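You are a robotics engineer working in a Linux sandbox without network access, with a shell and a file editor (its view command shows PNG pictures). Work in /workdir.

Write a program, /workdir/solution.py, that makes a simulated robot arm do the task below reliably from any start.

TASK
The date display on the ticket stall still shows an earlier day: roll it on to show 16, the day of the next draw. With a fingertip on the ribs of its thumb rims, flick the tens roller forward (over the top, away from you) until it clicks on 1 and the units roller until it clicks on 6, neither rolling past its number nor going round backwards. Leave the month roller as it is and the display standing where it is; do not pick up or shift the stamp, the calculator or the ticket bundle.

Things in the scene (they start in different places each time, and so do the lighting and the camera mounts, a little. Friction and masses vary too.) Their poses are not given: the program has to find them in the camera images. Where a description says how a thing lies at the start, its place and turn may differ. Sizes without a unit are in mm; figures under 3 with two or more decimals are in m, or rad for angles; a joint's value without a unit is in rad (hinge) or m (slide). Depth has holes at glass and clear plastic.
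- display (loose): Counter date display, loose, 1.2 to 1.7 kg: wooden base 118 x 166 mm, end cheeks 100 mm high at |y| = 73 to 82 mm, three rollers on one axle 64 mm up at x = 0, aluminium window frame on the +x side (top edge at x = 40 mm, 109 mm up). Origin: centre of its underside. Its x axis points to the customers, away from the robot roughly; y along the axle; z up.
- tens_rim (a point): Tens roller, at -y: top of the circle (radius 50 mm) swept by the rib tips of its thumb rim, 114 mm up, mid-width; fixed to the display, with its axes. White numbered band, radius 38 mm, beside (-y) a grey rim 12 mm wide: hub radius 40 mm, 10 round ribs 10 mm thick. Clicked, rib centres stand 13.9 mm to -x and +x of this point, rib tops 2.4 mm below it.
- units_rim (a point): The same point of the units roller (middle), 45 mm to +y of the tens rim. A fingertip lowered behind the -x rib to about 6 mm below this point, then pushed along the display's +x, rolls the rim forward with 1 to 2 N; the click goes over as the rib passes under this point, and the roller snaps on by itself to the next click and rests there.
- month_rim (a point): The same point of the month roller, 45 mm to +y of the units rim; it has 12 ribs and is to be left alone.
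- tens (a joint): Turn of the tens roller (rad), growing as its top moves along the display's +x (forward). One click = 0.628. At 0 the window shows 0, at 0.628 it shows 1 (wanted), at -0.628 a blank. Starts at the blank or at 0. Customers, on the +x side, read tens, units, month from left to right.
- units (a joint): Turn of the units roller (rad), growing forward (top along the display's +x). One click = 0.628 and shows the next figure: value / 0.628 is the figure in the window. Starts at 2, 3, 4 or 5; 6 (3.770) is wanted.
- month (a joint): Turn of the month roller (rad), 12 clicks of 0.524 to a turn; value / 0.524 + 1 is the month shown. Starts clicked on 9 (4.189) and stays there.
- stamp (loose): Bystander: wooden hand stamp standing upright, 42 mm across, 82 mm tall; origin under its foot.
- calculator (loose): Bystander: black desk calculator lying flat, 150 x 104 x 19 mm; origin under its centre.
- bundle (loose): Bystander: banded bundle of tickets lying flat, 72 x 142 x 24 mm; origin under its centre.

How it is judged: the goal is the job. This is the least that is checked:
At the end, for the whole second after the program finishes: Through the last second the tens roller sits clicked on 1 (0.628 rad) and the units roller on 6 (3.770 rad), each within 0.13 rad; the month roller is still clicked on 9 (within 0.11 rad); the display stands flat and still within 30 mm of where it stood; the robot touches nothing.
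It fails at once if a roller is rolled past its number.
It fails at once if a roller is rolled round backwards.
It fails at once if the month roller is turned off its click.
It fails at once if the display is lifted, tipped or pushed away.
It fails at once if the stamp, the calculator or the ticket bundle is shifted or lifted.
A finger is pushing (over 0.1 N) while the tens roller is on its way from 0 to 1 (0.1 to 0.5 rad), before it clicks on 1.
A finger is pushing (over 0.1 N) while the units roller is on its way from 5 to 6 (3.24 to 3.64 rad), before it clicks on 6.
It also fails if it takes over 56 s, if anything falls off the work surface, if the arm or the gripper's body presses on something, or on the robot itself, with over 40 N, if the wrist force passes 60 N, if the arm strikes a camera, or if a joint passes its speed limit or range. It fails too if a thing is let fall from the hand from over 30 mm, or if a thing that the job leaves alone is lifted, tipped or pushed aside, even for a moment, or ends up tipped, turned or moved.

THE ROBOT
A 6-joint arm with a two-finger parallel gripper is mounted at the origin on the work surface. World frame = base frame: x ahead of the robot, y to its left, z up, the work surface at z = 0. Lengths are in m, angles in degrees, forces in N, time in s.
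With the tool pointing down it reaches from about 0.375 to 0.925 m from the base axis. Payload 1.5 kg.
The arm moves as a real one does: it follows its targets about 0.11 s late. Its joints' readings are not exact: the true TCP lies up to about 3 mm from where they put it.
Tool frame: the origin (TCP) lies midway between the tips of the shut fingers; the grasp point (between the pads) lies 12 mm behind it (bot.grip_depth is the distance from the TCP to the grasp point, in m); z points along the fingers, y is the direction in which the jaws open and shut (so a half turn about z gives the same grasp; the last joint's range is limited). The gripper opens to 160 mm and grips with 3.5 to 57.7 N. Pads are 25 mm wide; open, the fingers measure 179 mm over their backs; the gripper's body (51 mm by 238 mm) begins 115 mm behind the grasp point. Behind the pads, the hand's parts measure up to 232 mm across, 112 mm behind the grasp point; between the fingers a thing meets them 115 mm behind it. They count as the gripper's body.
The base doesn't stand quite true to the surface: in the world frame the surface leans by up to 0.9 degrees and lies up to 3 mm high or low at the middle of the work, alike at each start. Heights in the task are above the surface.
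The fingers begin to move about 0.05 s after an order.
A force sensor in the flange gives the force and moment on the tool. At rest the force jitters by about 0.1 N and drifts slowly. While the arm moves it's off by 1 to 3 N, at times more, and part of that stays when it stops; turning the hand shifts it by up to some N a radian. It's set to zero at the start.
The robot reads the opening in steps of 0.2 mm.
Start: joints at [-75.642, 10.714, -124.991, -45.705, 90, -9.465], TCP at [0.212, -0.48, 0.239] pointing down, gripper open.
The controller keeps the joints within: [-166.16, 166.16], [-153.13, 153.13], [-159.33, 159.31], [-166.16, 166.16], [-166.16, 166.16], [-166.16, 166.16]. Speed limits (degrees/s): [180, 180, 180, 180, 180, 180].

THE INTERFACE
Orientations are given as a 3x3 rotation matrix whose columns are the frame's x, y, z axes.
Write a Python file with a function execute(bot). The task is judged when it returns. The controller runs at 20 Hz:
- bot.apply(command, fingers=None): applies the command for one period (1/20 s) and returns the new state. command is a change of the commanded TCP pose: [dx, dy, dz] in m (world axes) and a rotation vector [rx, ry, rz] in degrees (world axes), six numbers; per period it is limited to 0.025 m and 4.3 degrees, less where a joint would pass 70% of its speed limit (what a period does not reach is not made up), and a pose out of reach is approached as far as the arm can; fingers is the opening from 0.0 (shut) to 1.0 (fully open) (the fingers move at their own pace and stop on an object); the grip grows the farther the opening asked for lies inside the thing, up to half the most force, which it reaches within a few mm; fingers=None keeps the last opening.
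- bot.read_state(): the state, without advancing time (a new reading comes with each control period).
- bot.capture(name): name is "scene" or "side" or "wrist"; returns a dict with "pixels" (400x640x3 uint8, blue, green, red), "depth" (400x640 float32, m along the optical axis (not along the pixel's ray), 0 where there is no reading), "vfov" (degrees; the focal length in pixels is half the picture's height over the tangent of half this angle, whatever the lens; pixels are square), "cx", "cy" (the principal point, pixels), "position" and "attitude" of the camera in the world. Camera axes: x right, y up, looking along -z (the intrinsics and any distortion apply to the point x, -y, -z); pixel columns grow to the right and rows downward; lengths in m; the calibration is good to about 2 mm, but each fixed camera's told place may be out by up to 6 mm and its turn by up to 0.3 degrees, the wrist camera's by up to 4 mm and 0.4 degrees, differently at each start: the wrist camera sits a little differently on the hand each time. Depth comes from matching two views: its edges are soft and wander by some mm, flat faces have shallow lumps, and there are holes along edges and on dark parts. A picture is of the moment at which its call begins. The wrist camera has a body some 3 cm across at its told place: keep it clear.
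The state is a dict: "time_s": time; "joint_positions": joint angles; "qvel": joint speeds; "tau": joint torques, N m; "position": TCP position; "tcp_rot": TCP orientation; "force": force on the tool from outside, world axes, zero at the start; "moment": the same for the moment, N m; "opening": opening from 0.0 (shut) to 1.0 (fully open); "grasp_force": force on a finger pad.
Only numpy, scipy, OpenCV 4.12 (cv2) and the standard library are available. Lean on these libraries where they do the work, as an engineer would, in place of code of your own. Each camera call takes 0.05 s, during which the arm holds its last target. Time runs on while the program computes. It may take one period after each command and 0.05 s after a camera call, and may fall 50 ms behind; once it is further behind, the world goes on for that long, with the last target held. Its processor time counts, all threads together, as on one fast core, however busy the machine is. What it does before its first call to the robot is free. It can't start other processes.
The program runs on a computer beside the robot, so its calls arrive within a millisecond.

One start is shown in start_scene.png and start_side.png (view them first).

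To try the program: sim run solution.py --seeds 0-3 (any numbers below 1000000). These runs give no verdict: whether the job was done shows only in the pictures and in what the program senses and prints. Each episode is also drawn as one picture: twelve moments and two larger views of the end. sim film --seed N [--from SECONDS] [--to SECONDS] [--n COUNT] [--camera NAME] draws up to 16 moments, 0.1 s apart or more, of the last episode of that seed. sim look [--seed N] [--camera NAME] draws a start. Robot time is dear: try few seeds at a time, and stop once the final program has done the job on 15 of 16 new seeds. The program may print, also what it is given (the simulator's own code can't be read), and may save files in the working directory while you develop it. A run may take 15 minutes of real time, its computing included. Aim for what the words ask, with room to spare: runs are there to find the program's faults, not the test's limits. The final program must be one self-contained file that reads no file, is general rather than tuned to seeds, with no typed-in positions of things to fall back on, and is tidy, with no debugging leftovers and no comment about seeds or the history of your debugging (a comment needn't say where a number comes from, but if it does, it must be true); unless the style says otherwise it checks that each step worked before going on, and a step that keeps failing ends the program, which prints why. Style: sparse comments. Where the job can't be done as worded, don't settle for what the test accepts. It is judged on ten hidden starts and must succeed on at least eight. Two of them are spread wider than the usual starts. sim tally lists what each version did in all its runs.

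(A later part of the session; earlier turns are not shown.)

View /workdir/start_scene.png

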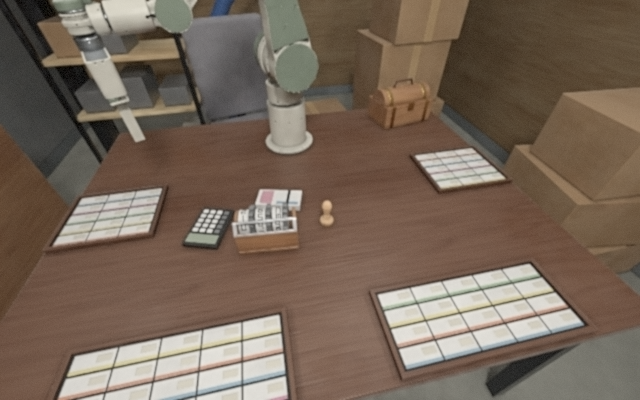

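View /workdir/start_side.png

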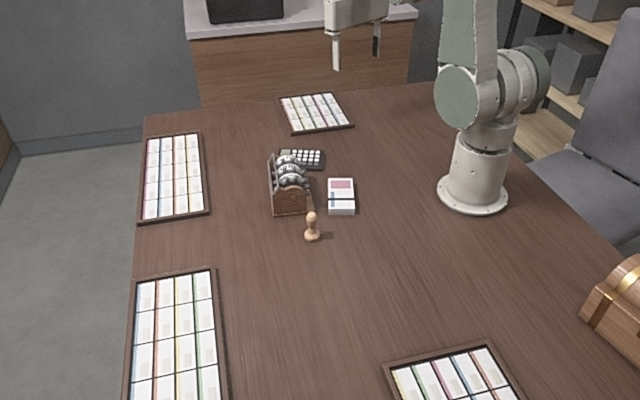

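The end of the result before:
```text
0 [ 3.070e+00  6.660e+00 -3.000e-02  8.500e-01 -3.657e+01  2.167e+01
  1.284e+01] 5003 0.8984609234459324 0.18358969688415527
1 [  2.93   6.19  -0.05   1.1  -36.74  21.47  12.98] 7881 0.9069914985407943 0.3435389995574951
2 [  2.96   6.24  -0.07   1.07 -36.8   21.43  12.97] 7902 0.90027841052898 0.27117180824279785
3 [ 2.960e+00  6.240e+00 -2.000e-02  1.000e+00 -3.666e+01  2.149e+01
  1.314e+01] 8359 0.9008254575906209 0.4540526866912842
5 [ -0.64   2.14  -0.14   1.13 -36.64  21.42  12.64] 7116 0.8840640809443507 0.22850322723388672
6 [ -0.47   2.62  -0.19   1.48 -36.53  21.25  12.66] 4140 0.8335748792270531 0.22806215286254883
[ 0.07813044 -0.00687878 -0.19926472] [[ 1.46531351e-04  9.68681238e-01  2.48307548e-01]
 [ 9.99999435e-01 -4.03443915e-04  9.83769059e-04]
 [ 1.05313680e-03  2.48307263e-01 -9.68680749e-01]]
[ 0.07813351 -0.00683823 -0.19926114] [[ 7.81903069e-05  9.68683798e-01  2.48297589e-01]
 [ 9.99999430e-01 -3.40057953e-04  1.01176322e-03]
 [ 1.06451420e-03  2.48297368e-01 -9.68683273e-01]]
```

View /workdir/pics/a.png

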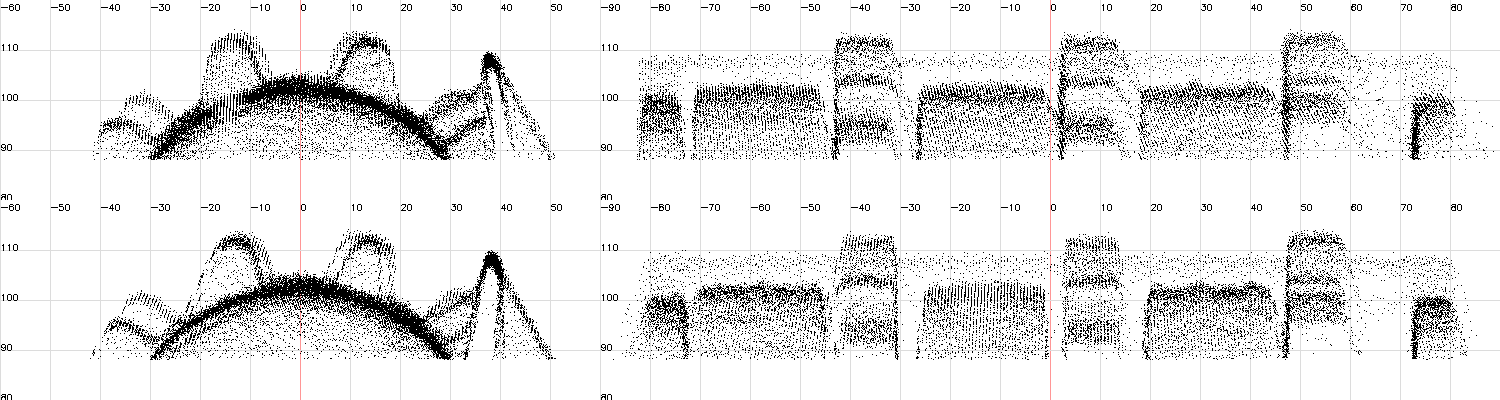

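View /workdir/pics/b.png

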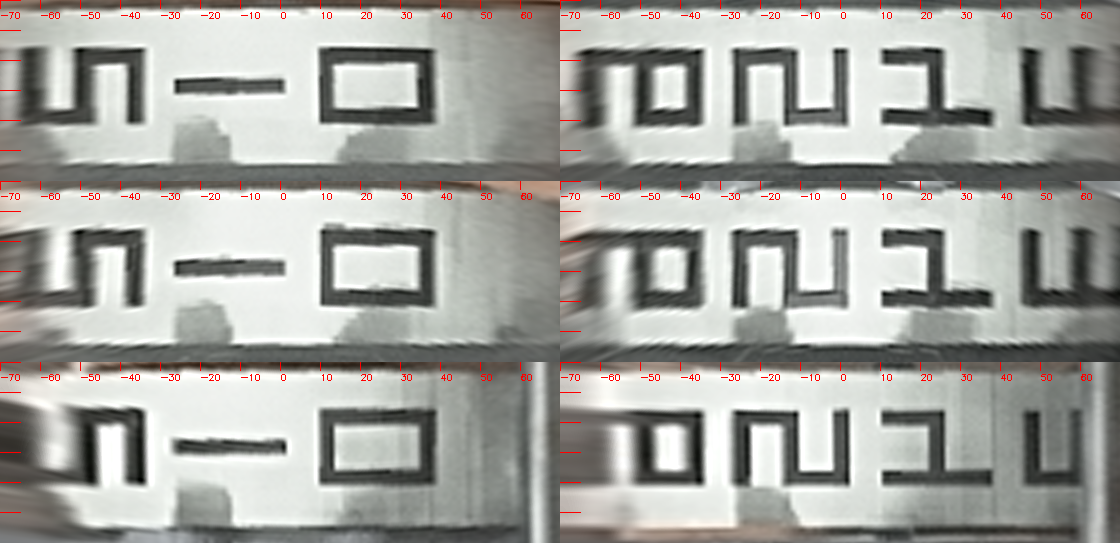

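```bash
cd /workdir; cat > solution.py <<'E'
"""Roll the date display on to 16, one click at a time, with one finger of the open gripper."""
from dataclasses import dataclass

import cv2
import numpy as np
from scipy import ndimage
from scipy.optimize import least_squares
from scipy.spatial.transform import Rotation

MM = 0.001
PERIOD = 0.05
LAST_FLICK_TIME = 49.0

# The display in its own frame, in mm. Angles about the axle are in degrees from the top towards +x.
AXLE_Z = 64.0
CHEEK_TOP = 100.0
BAND_RADIUS = 38.0
BAND_BESIDE_RIM = 21.6
RIM_Y = {"tens": -36.6, "units": 8.4, "month": 53.4}
RIBS = {"tens": 10, "units": 10, "month": 12}
WINDOW_ANGLE = 60.0
CLICK = 36.0
FIGURES = {"tens": "0123", "units": "0123456789"}
STARTS = {"tens": (-1, 0), "units": (2, 3, 4, 5)}
WANTED = {"tens": 1, "units": 6}
SEGMENTS = dict(zip("0123456789", "abcdef i abdeg abcdg bcfg acdfg acdefg abc abcdefg abcdfg".split()))

# Places of the pushing pad's lower edge in the display's frame, in mm.
HOVER_Z = 122.0
PUSH_Z = 107.5
PUSH_FROM_X = -26.0
PUSH_TO_X = 4.5
TOUCH_Y = -89.0

# The jaws open along the display's x; the finger at tool +y pushes with its pad.
HAND_IN_DISPLAY = np.array([[0.0, -1.0, 0.0], [-1.0, 0.0, 0.0], [0.0, 0.0, -1.0]])
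OPENING = 0.65
FULL_OPENING = 160.0
PAD_WIDTH = 25.0
TOUCH_FORCE = 1.5
JAM_FORCE = 6.0

STRIP_STEP = 0.5
STRIP_MM = np.radians(STRIP_STEP) * BAND_RADIUS
STRIP_ANGLES = np.arange(-58.0, 50.0, STRIP_STEP)


class Failure(Exception):
    pass


@dataclass
class Frame:
    """A frame whose own coordinates are in mm."""
    origin: np.ndarray
    axes: np.ndarray

    def to_world(self, points):
        return np.asarray(points) * MM @ self.axes.T + self.origin

    def to_local(self, points):
        return (points - self.origin) @ self.axes / MM


def focal_length(shot):
    return shot["depth"].shape[0] / 2 / np.tan(np.radians(shot["vfov"]) / 2)


def point_cloud(shot):
    rows, cols = np.nonzero(shot["depth"] > 0)
    depth, focal = shot["depth"][rows, cols], focal_length(shot)
    points = np.c_[(cols - shot["cx"]) / focal * depth, (shot["cy"] - rows) / focal * depth, -depth]
    return points @ np.asarray(shot["attitude"]).T + shot["position"]


def surface_frame(points):
    near = points[np.abs(points[:, 2]) < 0.03][::7]
    if len(near) < 500:
        raise Failure("the work surface is not in view")
    design = np.c_[near[:, :2], np.ones(len(near))]
    keep = np.ones(len(near), bool)
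    for tolerance in (0.012, 0.006, 0.004, 0.003, 0.003):
        plane = np.linalg.lstsq(design[keep], near[keep, 2], rcond=None)[0]
        keep = np.abs(design @ plane - near[:, 2]) < tolerance
    tilt = Rotation.from_rotvec([plane[1], -plane[0], 0.0])
    return Frame(np.array([0.0, 0.0, plane[2]]), tilt.as_matrix())


def placed(surface, x, y, z, yaw):
    return Frame(surface.to_world([x, y, z]), surface.axes @ Rotation.from_euler("z", yaw).as_matrix())


def outline_pose(points):
    """x, y, yaw of the cluster that looks most like the display's top; points are in the surface's frame."""
    high = points[(points[:, 2] > 88) & (points[:, 2] < 170)]
    if len(high) == 0:
        return None
    cells = ((high[:, :2] - high[:, :2].min(0)) / 12).astype(int)
    grid = np.zeros(cells.max(0) + 1, bool)
    grid[tuple(cells.T)] = True
    labels = ndimage.label(grid, np.ones((3, 3)))[0][tuple(cells.T)]
    best, least = None, 60.0
    for label in np.flatnonzero(np.bincount(labels) > 60):
        cluster = high[labels == label]
        flat = cluster[:, :2]
        across = np.linalg.eigh(np.cov(flat.T))[1][:, 0]
        across *= np.sign(across @ flat.mean(0))
        turn = np.array([across, [-across[1], across[0]]])
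        low, top = np.percentile(flat @ turn.T, [1, 99], axis=0)
        misfit = np.abs(top - low - [80, 160]).sum() + 2 * abs(np.percentile(cluster[:, 2], 98) - 111)
        if misfit < least:
            centre = ((low + top) / 2 - [5, 0]) @ turn
            best, least = (*centre, np.arctan2(across[1], across[0])), misfit
    return best


def find_display(shot):
    points = point_cloud(shot)
    reach = np.hypot(points[:, 0], points[:, 1])
    points = points[(reach > 0.2) & (reach < 1.0)]
    surface = surface_frame(points)
    pose = outline_pose(surface.to_local(points))
    return None if pose is None else placed(surface, pose[0], pose[1], 0.0, pose[2])


def distance_to_display(points):
    """Signed distance to the rollers, cheeks and top edge of the window frame."""
    x, y, z = points.T
    radius, angle = np.hypot(x, z - AXLE_Z), np.arctan2(x, z - AXLE_Z)

    def extruded(profile, offset, half_width):
        side = np.abs(offset) - half_width
        return np.hypot(np.maximum(profile, 0), np.maximum(side, 0)) + np.minimum(np.maximum(profile, side), 0)

    parts = [extruded(radius - (CHEEK_TOP - AXLE_Z), np.abs(y) - 77.5, 4.5),
             extruded(np.hypot(x - 39, z - 106) - 2.5, y, 82)]
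    for name, rim_y in RIM_Y.items():
        pitch = 2 * np.pi / RIBS[name]
        off_rib = angle % pitch - pitch / 2
        rib = np.hypot(np.maximum(radius * np.cos(off_rib) - 45, 0), radius * np.sin(off_rib)) - 5
        parts.append(extruded(np.minimum(radius - 40, rib), y - rim_y, 6))
        parts.append(extruded(radius - BAND_RADIUS, y - rim_y + BAND_BESIDE_RIM, 13))
    return np.min(parts, axis=0)


def fit_display(shot, guess):
    """The display's frame fitted to a wrist picture, or None if the shape doesn't match."""
    points = point_cloud(shot)
    surface = surface_frame(points)
    start = placed(surface, *surface.to_local(guess.origin)[:2], 0.0, np.arctan2(guess.axes[1, 0], guess.axes[0, 0]))
    local = start.to_local(points)
    local = local[(np.abs(local[:, :2]) < [70, 105]).all(1) & (np.abs(local[:, 2] - 103) < 15)]
    if len(local) < 2000:
        return None
    local = local[::len(local) // 2000]

    def residuals(pose, sample):
        return distance_to_display((sample - pose[:3]) @ Rotation.from_euler("z", pose[3], True).as_matrix())

    rough = min((least_squares(residuals, [0.0, y, 0.0, 0.0], args=(local[::4],), loss="cauchy", f_scale=2,
                               x_scale=1, max_nfev=20) for y in (0.1, -8.0, 8.0)), key=lambda fit: fit.cost)
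    fit = least_squares(residuals, rough.x, args=(local,), loss="cauchy", max_nfev=20)
    if np.mean(np.abs(fit.fun) < 1.5) < 0.72:
        return None
    return placed(start, *fit.x[:3], np.radians(fit.x[3]))


def find_pad(shot, state):
    """Middle of the pushing pad's lower edge in the tool frame (mm), as the wrist camera sees it."""
    half_gap = state["opening"] * FULL_OPENING / 2
    points = Frame(state["position"], state["tcp_rot"]).to_local(point_cloud(shot))
    points = points[(np.abs(points[:, 2] + 30) < 18) & (np.abs(points[:, 0]) < 20)]
    faces, sides = [], []
    for sign in (1, -1):
        finger = points[np.abs(sign * points[:, 1] - half_gap - 4) < 12]
        if len(finger) < 200:
            raise Failure("the wrist camera does not see the fingers")
        side = np.percentile(finger[:, 0], 85)
        face = finger[np.abs(side - finger[:, 0] - 9) < 6]
        faces.append(np.median(face[:, 1]))
        sides.append(side)
    if abs(faces[0] - faces[1] - 2 * half_gap) > 4:
        raise Failure("the pads are not seen at the opening that the gripper reports")
    return np.array([np.mean(sides) - PAD_WIDTH / 2, np.mean(faces) + half_gap, 0.0])


def band_template(name):
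    """The unrolled band at turn 0, two turns long, starting at -360 degrees."""
    h, w = 8.1, 5.1
    strokes = {"a": (-h, -w, -h, w), "b": (-h, w, 0, w), "c": (0, w, h, w), "d": (h, -w, h, w),
               "e": (0, -w, h, -w), "f": (-h, -w, 0, -w), "g": (0, -w, 0, w), "i": (-h, 0, h, 0)}
    band = np.zeros((67, int(360 / STRIP_STEP)), np.float32)
    for figure in FIGURES[name]:
        centre = np.array([(WINDOW_ANGLE - CLICK * int(figure)) % 360 / STRIP_STEP, 33])
        for segment in SEGMENTS[figure]:
            ends = (np.reshape(strokes[segment], (2, 2)) + [[-1.2], [1.2]]) / STRIP_MM + centre
            (left, top), (right, bottom) = np.rint(ends).astype(int)
            band[top:bottom + 1, np.arange(left, right + 1) % band.shape[1]] = 1
    return cv2.GaussianBlur(np.tile(band, 2), (0, 0), 1.5)


def read_roller(shot, display, name):
    """The roller's turn in clicks, from the figures on top of its band, or None if they are unclear."""
    angle, side = np.meshgrid(np.radians(STRIP_ANGLES), np.arange(-26, 27) * STRIP_MM)
    band = np.stack([BAND_RADIUS * np.sin(angle), RIM_Y[name] - BAND_BESIDE_RIM + side,
                     AXLE_Z + BAND_RADIUS * np.cos(angle)], axis=-1)
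    seen = (display.to_world(band) - shot["position"]) @ shot["attitude"]
    scale = focal_length(shot) / -seen[..., 2]
    pixels = np.stack([shot["cx"] + seen[..., 0] * scale, shot["cy"] - seen[..., 1] * scale], axis=-1)
    grey = cv2.cvtColor(shot["pixels"], cv2.COLOR_BGR2GRAY).astype(np.float32)
    strip = cv2.remap(grey, pixels.astype(np.float32), None, cv2.INTER_LINEAR)
    paper = cv2.morphologyEx(strip, cv2.MORPH_CLOSE, np.ones((15, 15), np.uint8))
    ink = 1 - (strip + 1) / (paper + 1)
    scores = cv2.matchTemplate(band_template(name), ink, cv2.TM_CCORR_NORMED)
    scores = cv2.matchTemplate(band_template(name), ink, cv2.TM_CCOEFF_NORMED).max(0)[:int(360 / STRIP_STEP)]
    turns = ((STRIP_ANGLES[0] - np.arange(len(scores)) * STRIP_STEP) / CLICK + 2) % 10 - 2
    best = scores.argmax()
    rival = scores[np.abs(turns - turns[best]) > 0.5].max()
    read_roller.last = (round(float(scores[best]), 2), round(float(rival), 2), ink)
    return turns[best] if scores[best] > 0.6 and scores[best] > rival + 0.05 else None


class Arm:
    """Keeps track of the commanded TCP pose."""

    def __init__(self, bot):
        self.bot = bot
        self.state = bot.read_state()
        self.take_up_reading()

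    def take_up_reading(self):
        self.position = np.array(self.state["position"])
        self.rotation = Rotation.from_matrix(self.state["tcp_rot"])

    def step(self, position, rotation):
        turn = (rotation * self.rotation.inv()).as_rotvec(degrees=True)
        self.state = self.bot.apply([*(position - self.position), *turn], OPENING)
        self.position, self.rotation = position, rotation

    def hold(self, seconds):
        """Stands still; returns the mean force."""
        forces = []
        for _ in range(round(seconds / PERIOD)):
            self.step(self.position, self.rotation)
            forces.append(self.state["force"])
        return np.mean(forces, axis=0)

    def follow(self, path, axes, seconds, force_limit=np.inf):
        """Eases along path(0..1); returns False if the force changes by more than the limit."""
        start, force = self.rotation, np.array(self.state["force"])
        turn = (Rotation.from_matrix(axes) * start.inv()).as_rotvec()
        seconds = max(seconds, np.linalg.norm(turn) / 0.7)
        for share in np.linspace(0, 1, int(np.ceil(seconds / PERIOD)) + 1)[1:]:
            eased = (1 - np.cos(np.pi * share)) / 2
            self.step(path(eased), Rotation.from_rotvec(turn * eased) * start)
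            if np.linalg.norm(self.state["force"] - force) > force_limit:
                return False
        return True

    def move(self, goal, axes, seconds, force_limit=np.inf):
        start = self.position
        return self.follow(lambda share: start + share * (goal - start), axes, seconds, force_limit)

    def swing(self, goal, axes):
        """Travels round the base to the goal and settles there."""
        start, end = (np.array([np.hypot(x, y), np.arctan2(y, x), z]) for x, y, z in (self.position, goal))

        def path(share):
            reach, bearing, z = start + share * (end - start)
            return np.array([reach * np.cos(bearing), reach * np.sin(bearing), z])

        self.follow(path, axes, 0.8 + np.linalg.norm((end - start) * [max(start[0], end[0]), 1, 1][1::-1][:1]) / 0.35)
        self.hold(0.4)
        self.take_up_reading()
        if np.linalg.norm(self.position - goal) > 0.025:
            raise Failure("the arm can't reach the display")


class Job:
    def __init__(self, bot):
        self.bot = bot
        self.arm = Arm(bot)
        self.display = None
        self.pad = None

    @property
    def hand_axes(self):
        return self.display.axes @ HAND_IN_DISPLAY

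    def tcp_for(self, x, y, z):
        return self.display.to_world([x, y, z]) - self.hand_axes @ self.pad * MM

    def pad_place(self):
        state = self.arm.state
        return self.display.to_local(state["position"] + state["tcp_rot"] @ self.pad * MM)

    def pad_to(self, x, y, z, seconds, force_limit=np.inf):
        return self.arm.move(self.tcp_for(x, y, z), self.hand_axes, seconds, force_limit)

    def locate(self):
        for camera in ("scene", "side") * 2:
            self.display = find_display(self.bot.capture(camera))
            if self.display is not None:
                break
        else:
            raise Failure("the fixed cameras do not show the display")
        self.arm.swing(self.display.to_world([0, 0, 230]), self.hand_axes)
        self.display = find_display(self.bot.capture("wrist"))
        if self.display is None:
            raise Failure("the wrist camera does not show the display where the fixed cameras did")
        self.survey()

    def survey(self):
        self.arm.move(self.display.to_world([5, -10, 150]), self.hand_axes, 1.2)
        for _ in range(3):
            self.arm.hold(0.4)
            shot = self.bot.capture("wrist")
            fitted = fit_display(shot, self.display)
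            if fitted is not None:
                self.display = fitted
                self.pad = find_pad(shot, self.arm.state)
                self.touch_cheek()
                return
        raise Failure("the display's shape does not fit the wrist pictures")

    def touch_cheek(self):
        """Finds the fingertip's true height by a light touch on top of the -y cheek."""
        self.pad_to(0, TOUCH_Y, HOVER_Z + 5, 1.0)
        self.pad_to(3, TOUCH_Y, CHEEK_TOP + 8, 0.6)
        self.arm.hold(0.3)
        up, rest = self.display.axes[:, 2], self.arm.hold(0.2)
        for z in np.arange(CHEEK_TOP + 8, CHEEK_TOP - 8, -0.2):
            self.arm.step(self.tcp_for(3, TOUCH_Y, z), self.arm.rotation)
            if (self.arm.state["force"] - rest) @ up > TOUCH_FORCE:
                break
        else:
            raise Failure("the fingertip did not meet the cheek")
        error = self.pad_place()[2] - CHEEK_TOP
        self.pad[2] += error
        self.pad_to(3, TOUCH_Y, HOVER_Z, 0.5)
        print(f"pad at {self.pad.round(1)} mm in the tool frame")

    def read(self, name):
        """The figure that the roller is clicked on."""
        for _ in range(3):
            self.arm.hold(0.25)
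            turn = read_roller(self.bot.capture("wrist"), self.display, name)
            print(name, turn, read_roller.last[:2])
            if turn is not None and abs(turn - round(turn)) < 0.15:
                return round(turn)
        raise Failure(f"the {name} roller can't be read or is not on a click")

    def flick(self, name):
        y = RIM_Y[name]
        free = (self.pad_to(PUSH_FROM_X, y, PUSH_Z, 0.5, JAM_FORCE)
                and self.pad_to(PUSH_TO_X, y, PUSH_Z, 1.1, JAM_FORCE))
        self.arm.hold(0.15)
        self.pad_to(self.pad_place()[0], y, HOVER_Z, 0.45)
        self.pad_to(PUSH_FROM_X, y, HOVER_Z, 0.5)

    def roll(self, name):
        self.pad_to(PUSH_FROM_X, RIM_Y[name], HOVER_Z, 0.8)
        figure = self.read(name)
        if figure not in STARTS[name]:
            raise Failure(f"the {name} roller reads {figure}, which is not a possible start")
        while figure < WANTED[name]:
            self.flick(name)
            before, figure = figure, self.read(name)
            if figure != before + 1:
                raise Failure(f"the {name} roller went from {before} to {figure}")

    def run(self):
        self.locate()
        for name in WANTED:
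            self.roll(name)
        self.arm.move(self.display.to_world([5, -10, 170]), self.hand_axes, 0.9)
        print([self.read(name) for name in WANTED])


def execute(bot):
    try:
        Job(bot).run()
    except Failure as reason:
        print(f"Stopped: {reason}")
E
python3 - <<'E'
import re
s=open('/workdir/solution.py').read()
s=s.replace("""        self.follow(path, axes, 0.8 + np.linalg.norm((end - start) * [max(start[0], end[0]), 1, 1][1::-1][:1]) / 0.35)
""","""        length = np.linalg.norm((end - start) * [1, max(start[0], end[0]), 1])
        self.follow(path, axes, 0.8 + length / 0.3)
""").replace("    scores = cv2.matchTemplate(band_template(name), ink, cv2.TM_CCORR_NORMED)\n","")
open('/workdir/solution.py','w').write(s)
E
cat > t1.py <<'E'
import pickle,glob,time
from solution import *
np.set_printoptions(precision=4,suppress=True)
def sh(F): return None if F is None else (F.origin*1000).round(1).tolist()+[round(np.degrees(np.arctan2(F.axes[1,0],F.axes[0,0])),2)]
D=pickle.load(open(sorted(glob.glob('data/ex1*'))[0],'rb'))
for n in('scene','side','wrist1'):print(n,sh(find_display(D[n])))
D=pickle.load(open(sorted(glob.glob('data/ex2*'))[0],'rb'))
for n in('scene','side'):print(n,sh(find_display(D[n])))
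g=find_display(D['V'][0][1]);print(sh(g))
for i in range(4):
    s,c=D['V'][i][:2];t=time.time();F=fit_display(c,g);print(sh(F),time.time()-t,find_pad(c,s))
    for n in WANTED:print(read_roller(c,F,n),read_roller.last[:2])
E
python3 t1.py
```

```text
scene [472.0, -28.0, 2.5, np.float64(-13.43)]
side [467.4, -19.2, -5.6, np.float64(-15.95)]
wrist1 [454.4, -60.6, 0.1, np.float64(23.58)]
scene [470.9, 161.0, -4.8, np.float64(43.49)]
side [462.3, 163.9, -3.6, np.float64(45.63)]
[462.3, 167.1, -0.2, np.float64(43.95)]
[462.9, 169.1, -0.3, np.float64(44.69)] 0.17621254920959473 [-2.8367 78.2884  0.    ]
-1.0138888888888893 (0.95, 0.38)
2.9722222222222223 (0.95, 0.77)
[462.8, 168.4, -0.4, np.float64(44.95)] 0.36040306091308594 [-2.8688 78.2873  0.    ]
-1.0138888888888893 (0.95, 0.39)
2.9861111111111107 (0.94, 0.75)
[462.8, 168.4, -0.4, np.float64(44.91)] 0.1636829376220703 [-2.7244 50.3485  0.    ]
-1.0138888888888893 (0.95, 0.39)
2.9861111111111107 (0.93, 0.74)
[462.8, 168.5, -0.4, np.float64(44.7)] 0.20724105834960938 [-2.6749 50.3315  0.    ]
-1.0 (0.95, 0.39)
2.9861111111111107 (0.91, 0.73)
```

```bash
cd /workdir; cat > wrap.txt <<'E'

import pickle, time
_execute = execute
class _Log:
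    def __init__(s, bot): s.b=bot; s.S=[]; s.C=[]
    def read_state(s): return s.b.read_state()
    def apply(s, c, f=None):
        r=s.b.apply(c,f); s.S.append((r,np.array(c))); return r
    def capture(s, n):
        r=s.b.capture(n); s.C.append((n,s.b.read_state(),r)); return r
def execute(bot):
    L=_Log(bot); j=Job(L)
    try: j.run()
    except Failure as e: print('Stopped',e)
    finally:
        pickle.dump(dict(S=L.S,C=L.C,o=j.display.origin,R=j.display.axes,pad=j.pad),open('data/run_%d.pkl'%(time.time()*10),'wb'))
E
cat solution.py wrap.txt > dev.py; sim run dev.py --seeds 1
cat > lg.py <<'E'
import pickle,glob,sys,numpy as np
D=pickle.load(open(sorted(glob.glob('data/run*'))[int(sys.argv[1])],'rb'))
t0,t1=float(sys.argv[2]),float(sys.argv[3])
for s,c in D['S']:
    if t0<=s['time_s']<=t1:
        p=(s['position']+s['tcp_rot']@D['pad']/1000-D['o'])@D['R']*1000;f=s['force']@D['R']
        print('%.2f  %7.2f %7.2f %7.2f   F %5.2f %5.2f %5.2f  op %.1f g %.1f'%(s['time_s'],*p,*f,s['opening']*160,s['grasp_force']))
E
python3 lg.py -1 6 17
```

```text
seed 1: ran (16.25 s, 0.25 s of it while the program computed)
  peaks (forces smoothed over 0.04 s; joint_speed as a share of its limit): {'wrist_N': 11.08, 'joint_speed': 0.22}
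  printed:
    pad at [-2.7 50.3 -0.9] mm in the tool frame
    tens -1.0138888888888893 (0.94, 0.4)
    tens None (0.58, 0.47)
    tens None (0.58, 0.47)
    tens None (0.58, 0.47)
    Stopped the tens roller can't be read or is not on a click
seed 1 drawn, picture: /workdir/pics/film_3_1.png
1 run
6.00   -45.31   -8.07  150.76   F  0.21  1.65  0.40  op 103.9 g 0.0
6.05   -43.77  -10.65  150.31   F  1.35  0.43  0.69  op 103.9 g 0.0
6.10   -41.70  -14.09  149.44   F  1.49  1.60  0.14  op 103.9 g 0.0
6.15   -39.34  -18.33  148.14   F  1.81  1.09  0.02  op 103.9 g 0.0
6.20   -36.66  -23.32  146.58   F  1.70  1.89  0.42  op 103.9 g 0.0
6.25   -33.68  -28.84  144.84   F  2.06  1.46  0.60  op 103.9 g 0.0
6.30   -30.44  -34.80  142.99   F  1.77  0.45 -0.58  op 103.9 g 0.0
6.35   -27.02  -41.04  141.07   F  1.03  0.90 -0.67  op 103.9 g 0.0
6.40   -23.49  -47.42  139.13   F  2.37  1.23  0.38  op 103.9 g 0.0
6.45   -19.94  -53.82  137.20   F  2.00  0.00 -0.66  op 103.9 g 0.0
6.50   -16.45  -60.06  135.31   F  1.51 -0.10 -0.49  op 103.9 g 0.0
6.55   -13.12  -66.03  133.51   F  2.53  1.06  0.31  op 103.9 g 0.0
6.60   -10.06  -71.55  131.81   F  2.00  0.34 -0.73  op 103.9 g 0.0
6.65    -7.31  -76.49  130.31   F  1.74 -0.08 -0.23  op 103.9 g 0.0
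6.70    -5.01  -80.62  129.06   F  0.32 -0.13  0.09  op 103.9 g 0.0
6.75    -3.08  -83.98  128.22   F  2.18 -0.17 -0.14  op 103.9 g 0.0
6.80    -1.63  -86.42  127.66   F  2.23  0.34 -1.17  op 103.9 g 0.0
6.85    -0.69  -87.94  127.40   F  2.34  0.32 -0.64  op 103.9 g 0.0
6.90    -0.22  -88.55  127.35   F  1.89  0.23 -0.40  op 103.9 g 0.0
6.95    -0.02  -88.52  127.22   F  2.03  0.77  0.30  op 103.9 g 0.0
7.00    -0.06  -88.41  126.50   F  1.78  0.60  0.23  op 103.9 g 0.0
7.05     0.23  -88.77  125.36   F  1.87 -0.15 -0.21  op 103.9 g 0.0
7.10     0.69  -89.12  123.70   F  1.62  0.66  0.66  op 103.9 g 0.0
7.15     0.85  -89.19  121.27   F  2.16  0.93  0.42  op 103.9 g 0.0
7.20     1.02  -89.06  118.51   F  1.37  0.57 -0.16  op 103.9 g 0.0
7.25     1.33  -88.89  115.82   F  1.49  0.49 -0.24  op 103.9 g 0.0
7.30     1.60  -88.72  113.29   F  1.30  0.06 -0.62  op 103.9 g 0.0
7.35     1.82  -88.53  111.09   F  1.07  0.34 -0.08  op 103.9 g 0.0
7.40     2.04  -88.38  109.45   F  1.73  0.04 -0.36  op 103.9 g 0.0
7.45     2.27  -88.37  108.48   F  1.87  0.45 -0.27  op 103.9 g 0.0
7.50     2.55  -88.44  108.22   F  1.69  0.72  0.01  op 103.9 g 0.0
7.55     2.85  -88.59  108.44   F  1.40  0.48 -0.06  op 103.9 g 0.0
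7.60     3.17  -88.77  108.69   F  2.06  0.39  0.25  op 103.9 g 0.0
7.65     3.14  -88.73  108.61   F  1.72  0.16 -0.12  op 103.9 g 0.0
7.70     3.07  -88.68  108.56   F  1.70  0.15 -0.14  op 103.9 g 0.0
7.75     3.18  -88.75  108.65   F  1.68 -0.06  0.42  op 103.9 g 0.0
7.80     3.15  -88.74  108.65   F  1.73  0.27  0.59  op 103.9 g 0.0
7.85     3.09  -88.68  108.56   F  1.88  0.42  0.03  op 103.9 g 0.0
7.90     3.14  -88.71  108.61   F  1.84  0.23  0.09  op 103.9 g 0.0
7.95     3.18  -88.75  108.68   F  1.85  0.07  0.08  op 103.9 g 0.0
8.00     3.16  -88.74  108.71   F  1.88  0.28  0.33  op 103.9 g 0.0
8.05     3.22  -88.75  108.76   F  1.98  0.35  0.19  op 103.9 g 0.0
8.10     3.21  -88.76  108.75   F  1.70  0.15  0.26  op 103.9 g 0.0
8.15     3.30  -88.87  108.82   F  1.87  0.20  0.24  op 103.9 g 0.0
8.20     3.54  -89.01  108.98   F  2.23  0.36  0.05  op 103.9 g 0.0
8.25     3.63  -89.12  108.91   F  1.80  0.40  0.13  op 103.9 g 0.0
8.30     3.55  -89.05  108.57   F  1.64  0.48  0.37  op 103.9 g 0.0
8.35     3.48  -88.98  108.22   F  1.56  0.30 -0.01  op 103.9 g 0.0
8.40     3.52  -89.02  107.97   F  1.92  0.15  0.19  op 103.9 g 0.0
8.45     3.50  -89.00  107.65   F  1.98  0.33 -0.26  op 103.9 g 0.0
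8.50     3.50  -88.99  107.37   F  1.98  0.21  0.14  op 103.9 g 0.0
8.55     3.52  -89.03  107.16   F  1.94  0.54  0.29  op 103.9 g 0.0
8.60     3.45  -89.01  106.92   F  1.87  0.81 -0.02  op 103.9 g 0.0
8.65     3.34  -88.92  106.60   F  1.72  0.56 -0.03  op 103.9 g 0.0
8.70     3.24  -88.85  106.33   F  1.64  0.52  0.02  op 103.9 g 0.0
8.75     3.22  -88.82  106.12   F  1.89  0.30  0.16  op 103.9 g 0.0
8.80     3.19  -88.80  105.88   F  1.74  0.58 -0.14  op 103.9 g 0.0
8.85     3.18  -88.78  105.67   F  1.90  0.41  0.15  op 103.9 g 0.0
8.90     3.14  -88.79  105.46   F  1.74  0.50  0.36  op 103.9 g 0.0
8.95     3.16  -88.76  105.25   F  1.77  0.51  0.03  op 103.9 g 0.0
9.00     3.15  -88.77  105.06   F  1.74  0.39  0.15  op 103.9 g 0.0
9.05     3.14  -88.77  104.86   F  1.90  0.31 -0.03  op 103.9 g 0.0
9.10     3.11  -88.77  104.65   F  1.66  0.36  0.01  op 103.9 g 0.0
9.15     3.11  -88.77  104.43   F  1.91  0.11  0.32  op 103.9 g 0.0
9.20     3.11  -88.76  104.24   F  1.92  0.26  0.23  op 103.9 g 0.0
9.25     3.11  -88.76  104.04   F  2.17  0.22  0.20  op 103.9 g 0.0
9.30     3.09  -88.77  103.83   F  2.10  0.43  0.26  op 103.9 g 0.0
9.35     3.09  -88.77  103.63   F  1.75  0.40  0.18  op 103.9 g 0.0
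9.40     3.09  -88.77  103.43   F  1.84  0.50 -0.09  op 103.9 g 0.0
9.45     3.09  -88.76  103.23   F  1.75  0.38  0.23  op 103.9 g 0.0
9.50     3.10  -88.76  103.03   F  1.96  0.31 -0.00  op 103.9 g 0.0
9.55     3.09  -88.76  102.83   F  2.14  0.39  0.17  op 103.9 g 0.0
9.60     3.08  -88.77  102.62   F  2.11  0.37  0.34  op 103.9 g 0.0
9.65     3.10  -88.78  102.43   F  1.93  0.18  0.27  op 103.9 g 0.0
9.70     3.08  -88.76  102.23   F  2.02  0.36  0.42  op 103.9 g 0.0
9.75     3.08  -88.76  102.02   F  1.96  0.40  0.66  op 103.9 g 0.0
9.80     3.09  -88.76  101.82   F  1.56  0.52  0.63  op 103.9 g 0.0
9.85     3.08  -88.75  101.61   F  1.56  0.57  0.43  op 103.9 g 0.0
9.90     3.11  -88.70  101.41   F  1.60  0.53  0.17  op 103.9 g 0.0
9.95     3.15  -88.66  101.23   F  1.57  0.61 -0.01  op 103.9 g 0.0
10.00     3.15  -88.67  101.02   F  1.76  0.43 -0.10  op 103.9 g 0.0
10.05     3.13  -88.67  100.81   F  1.97  0.44  0.38  op 103.9 g 0.0
10.10     3.12  -88.66  100.61   F  1.79  0.42 -0.05  op 103.9 g 0.0
10.15     3.14  -88.69  100.42   F  1.85  0.24  0.35  op 103.9 g 0.0
10.20     3.13  -88.69  100.22   F  1.94 -0.02  0.41  op 103.9 g 0.0
10.25     3.13  -88.69  100.03   F  1.49  0.45  1.41  op 103.9 g 0.7
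10.30     3.19  -88.74  100.00   F  0.74  1.22  3.14  op 103.9 g 1.5
10.35     3.20  -88.74   99.89   F -0.22  2.05  5.47  op 104.1 g 2.6
10.40     3.20  -88.75   99.87   F  0.21  2.17  5.42  op 104.1 g 2.7
10.45     3.17  -88.73   99.98   F  1.64  0.92  3.19  op 104.1 g 1.5
10.50     2.57  -88.34  100.46   F  2.55 -0.29 -0.64  op 103.9 g 0.0
10.55     1.68  -87.57  101.97   F  1.25  0.19 -1.75  op 103.9 g 0.0
10.60     1.70  -87.37  105.04   F  2.60 -0.08 -1.44  op 103.9 g 0.0
10.65     2.14  -87.87  109.14   F  1.78  0.18 -0.82  op 103.9 g 0.0
10.70     2.85  -88.40  113.45   F  1.68  0.22  0.24  op 103.9 g 0.0
10.75     3.44  -88.78  117.35   F  2.13  0.53 -0.30  op 103.9 g 0.0
10.80     3.71  -89.05  120.33   F  1.93  0.82  0.16  op 103.9 g 0.0
10.85     3.86  -89.14  122.22   F  2.14  0.92  0.58  op 103.9 g 0.0
10.90     3.77  -89.02  122.89   F  2.33  0.18  0.39  op 103.9 g 0.0
10.95     3.39  -88.78  122.82   F  2.64 -0.11  0.05  op 103.9 g 0.0
11.00     2.32  -87.57  122.42   F  1.97 -1.18 -0.08  op 103.9 g 0.0
11.05     0.70  -84.94  121.84   F  2.00 -0.02  0.23  op 103.9 g 0.0
11.10    -1.31  -81.49  121.52   F  1.86 -0.17 -0.20  op 103.9 g 0.0
11.15    -3.55  -77.42  121.46   F  2.26 -0.69 -0.57  op 103.9 g 0.0
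11.20    -6.00  -72.82  121.55   F  1.90  0.06  0.15  op 103.9 g 0.0
11.25    -8.60  -67.86  121.70   F  2.63 -0.19  0.14  op 103.9 g 0.0
11.30   -11.32  -62.73  121.85   F  2.29  0.75 -0.06  op 103.9 g 0.0
11.35   -14.07  -57.55  121.95   F  2.89  0.37 -0.47  op 103.9 g 0.0
11.40   -16.72  -52.61  122.02   F  1.88 -0.12 -0.81  op 103.9 g 0.0
11.45   -19.21  -48.05  122.07   F  1.72 -0.08 -0.35  op 103.9 g 0.0
11.50   -21.37  -44.05  122.08   F  1.58  0.50 -0.37  op 103.9 g 0.0
11.55   -23.18  -40.80  122.09   F  1.67  0.49  0.36  op 103.9 g 0.0
11.60   -24.52  -38.40  122.08   F  1.45  1.20 -0.29  op 103.9 g 0.0
11.65   -25.37  -36.89  122.06   F  1.38  0.38 -0.24  op 103.9 g 0.0
11.70   -25.68  -36.36  122.09   F  1.39  0.40 -0.46  op 103.9 g 0.0
11.75   -25.65  -36.46  122.12   F  2.04  0.13 -0.37  op 103.9 g 0.0
11.80   -25.56  -36.62  122.22   F  1.68 -0.09 -0.37  op 103.9 g 0.0
11.85   -25.51  -36.52  122.24   F  1.63  0.09 -0.07  op 103.9 g 0.0
11.95   -25.57  -36.58  122.21   F  1.53 -0.07 -0.23  op 103.9 g 0.0
12.00   -25.47  -36.58  122.27   F  1.63 -0.37 -0.63  op 103.9 g 0.0
12.05   -25.24  -36.78  122.25   F  1.63 -0.20  0.21  op 103.9 g 0.0
12.10   -24.95  -36.95  121.63   F  2.38  0.01  0.03  op 103.9 g 0.0
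12.15   -25.03  -36.94  120.09   F  1.98  0.19  0.11  op 103.9 g 0.0
12.20   -25.29  -36.75  117.84   F  2.19  0.62  0.46  op 103.9 g 0.0
12.25   -25.62  -36.53  115.25   F  2.09  0.48  0.24  op 103.9 g 0.0
12.30   -25.95  -36.31  112.62   F  2.20  0.12  0.56  op 103.9 g 0.0
12.35   -26.16  -36.17  110.30   F  1.88 -0.21 -0.45  op 103.9 g 0.0
12.40   -26.32  -36.04  108.46   F  1.72 -0.07  0.07  op 103.9 g 0.0
12.45   -26.40  -36.01  107.28   F  1.83  0.25  0.14  op 103.9 g 0.0
12.50   -26.37  -36.03  106.82   F  1.94  0.61  0.07  op 103.9 g 0.0
12.55   -26.15  -36.14  106.94   F  2.09  0.27  0.61  op 103.9 g 0.0
12.60   -25.97  -36.17  107.06   F  1.51  0.51  0.59  op 103.9 g 0.0
12.65   -25.17  -36.20  107.25   F  1.65  0.74  0.46  op 103.9 g 0.0
12.70   -23.79  -36.46  107.66   F  1.39  0.51  0.96  op 103.9 g 0.0
12.75   -22.29  -36.56  107.80   F  0.88  0.43  0.37  op 103.9 g 0.0
12.80   -20.76  -36.54  107.75   F  1.51  0.24 -0.13  op 103.9 g 0.0
12.85   -19.00  -36.50  107.70   F  2.04  0.30 -0.02  op 103.9 g 0.0
12.90   -17.41  -36.65  107.66   F  0.05  1.17  4.17  op 103.9 g 2.1
12.95   -15.77  -36.82  107.83   F -4.26  4.01 11.80  op 104.1 g 5.1
13.00   -13.96  -37.36  108.02   F -4.73  1.46  9.87  op 104.1 g 4.6
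13.05   -11.97  -37.84  108.18   F -2.23  0.81  6.82  op 104.1 g 3.5
13.10   -11.03  -37.96  108.21   F -1.93  0.55  5.93  op 104.1 g 3.3
13.15   -11.07  -37.96  108.13   F -2.79  0.57  6.79  op 104.1 g 3.5
13.20   -11.12  -37.96  108.13   F -2.84  0.31  7.09  op 104.1 g 3.5
13.25   -11.41  -37.88  108.12   F -1.03 -0.70  5.30  op 104.1 g 2.7
13.30   -11.74  -37.38  108.49   F  0.64 -1.70  0.23  op 104.1 g 0.8
13.35   -11.70  -35.72  109.43   F  1.44 -0.19 -1.18  op 104.1 g 0.1
13.40   -11.31  -35.15  111.76   F  1.59  0.49 -0.86  op 103.9 g 0.0
13.45   -10.94  -35.79  114.89   F  1.10 -0.31  0.05  op 103.9 g 0.0
13.50   -10.39  -35.99  117.89   F  1.77  0.73  0.11  op 103.9 g 0.0
13.55   -10.06  -36.11  120.35   F  2.22  0.64  0.20  op 103.9 g 0.0
13.60   -10.03  -36.44  121.99   F  1.52 -0.13  0.10  op 103.9 g 0.0
13.65   -10.07  -36.34  122.65   F  2.19  0.17 -0.16  op 103.9 g 0.0
13.70   -10.30  -36.22  122.67   F  2.10  0.43 -0.75  op 103.9 g 0.0
13.75   -11.17  -36.09  122.46   F  2.94 -0.11 -0.01  op 103.9 g 0.0
13.80   -13.17  -35.80  121.96   F  2.28 -0.28 -0.65  op 103.9 g 0.0
13.85   -15.60  -35.66  121.64   F  2.60  0.55 -1.08  op 103.9 g 0.0
13.90   -18.09  -35.69  121.58   F  2.23  0.40 -0.31  op 103.9 g 0.0
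13.95   -20.53  -35.78  121.59   F  1.90  0.74 -0.24  op 103.9 g 0.0
14.00   -22.70  -35.91  121.69   F  1.88  0.03 -0.09  op 103.9 g 0.0
14.05   -24.42  -36.01  121.75   F  1.80  0.01  0.25  op 103.9 g 0.0
14.10   -25.53  -36.13  121.84   F  1.72  0.71 -0.03  op 103.9 g 0.0
14.15   -26.00  -36.21  121.89   F  2.05  0.16 -0.16  op 103.9 g 0.0
14.20   -25.94  -36.34  121.97   F  2.41  0.28 -0.03  op 103.9 g 0.0
14.25   -25.84  -36.42  122.04   F  2.39  0.34  0.15  op 103.9 g 0.0
14.30   -25.87  -36.39  122.01   F  2.26  0.35 -0.15  op 103.9 g 0.0
14.40   -25.85  -36.42  122.03   F  2.20  0.47 -0.12  op 103.9 g 0.0
14.45   -25.85  -36.39  122.03   F  1.90  0.73 -0.13  op 103.9 g 0.0
14.50   -25.86  -36.42  122.03   F  2.16  0.67 -0.44  op 103.9 g 0.0
14.55   -25.85  -36.40  122.02   F  2.10  0.56 -0.32  op 103.9 g 0.0
14.60   -25.83  -36.43  122.04   F  2.23  0.46 -0.30  op 103.9 g 0.0
14.70   -25.82  -36.43  122.06   F  2.46  0.32 -0.23  op 103.9 g 0.0
14.75   -25.80  -36.43  122.07   F  2.17  0.24 -0.28  op 103.9 g 0.0
14.80   -25.82  -36.43  122.05   F  2.21  0.66 -0.33  op 103.9 g 0.0
14.85   -25.81  -36.44  122.06   F  2.14  0.62 -0.09  op 103.9 g 0.0
14.90   -25.82  -36.43  122.05   F  2.33  0.63 -0.29  op 103.9 g 0.0
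```

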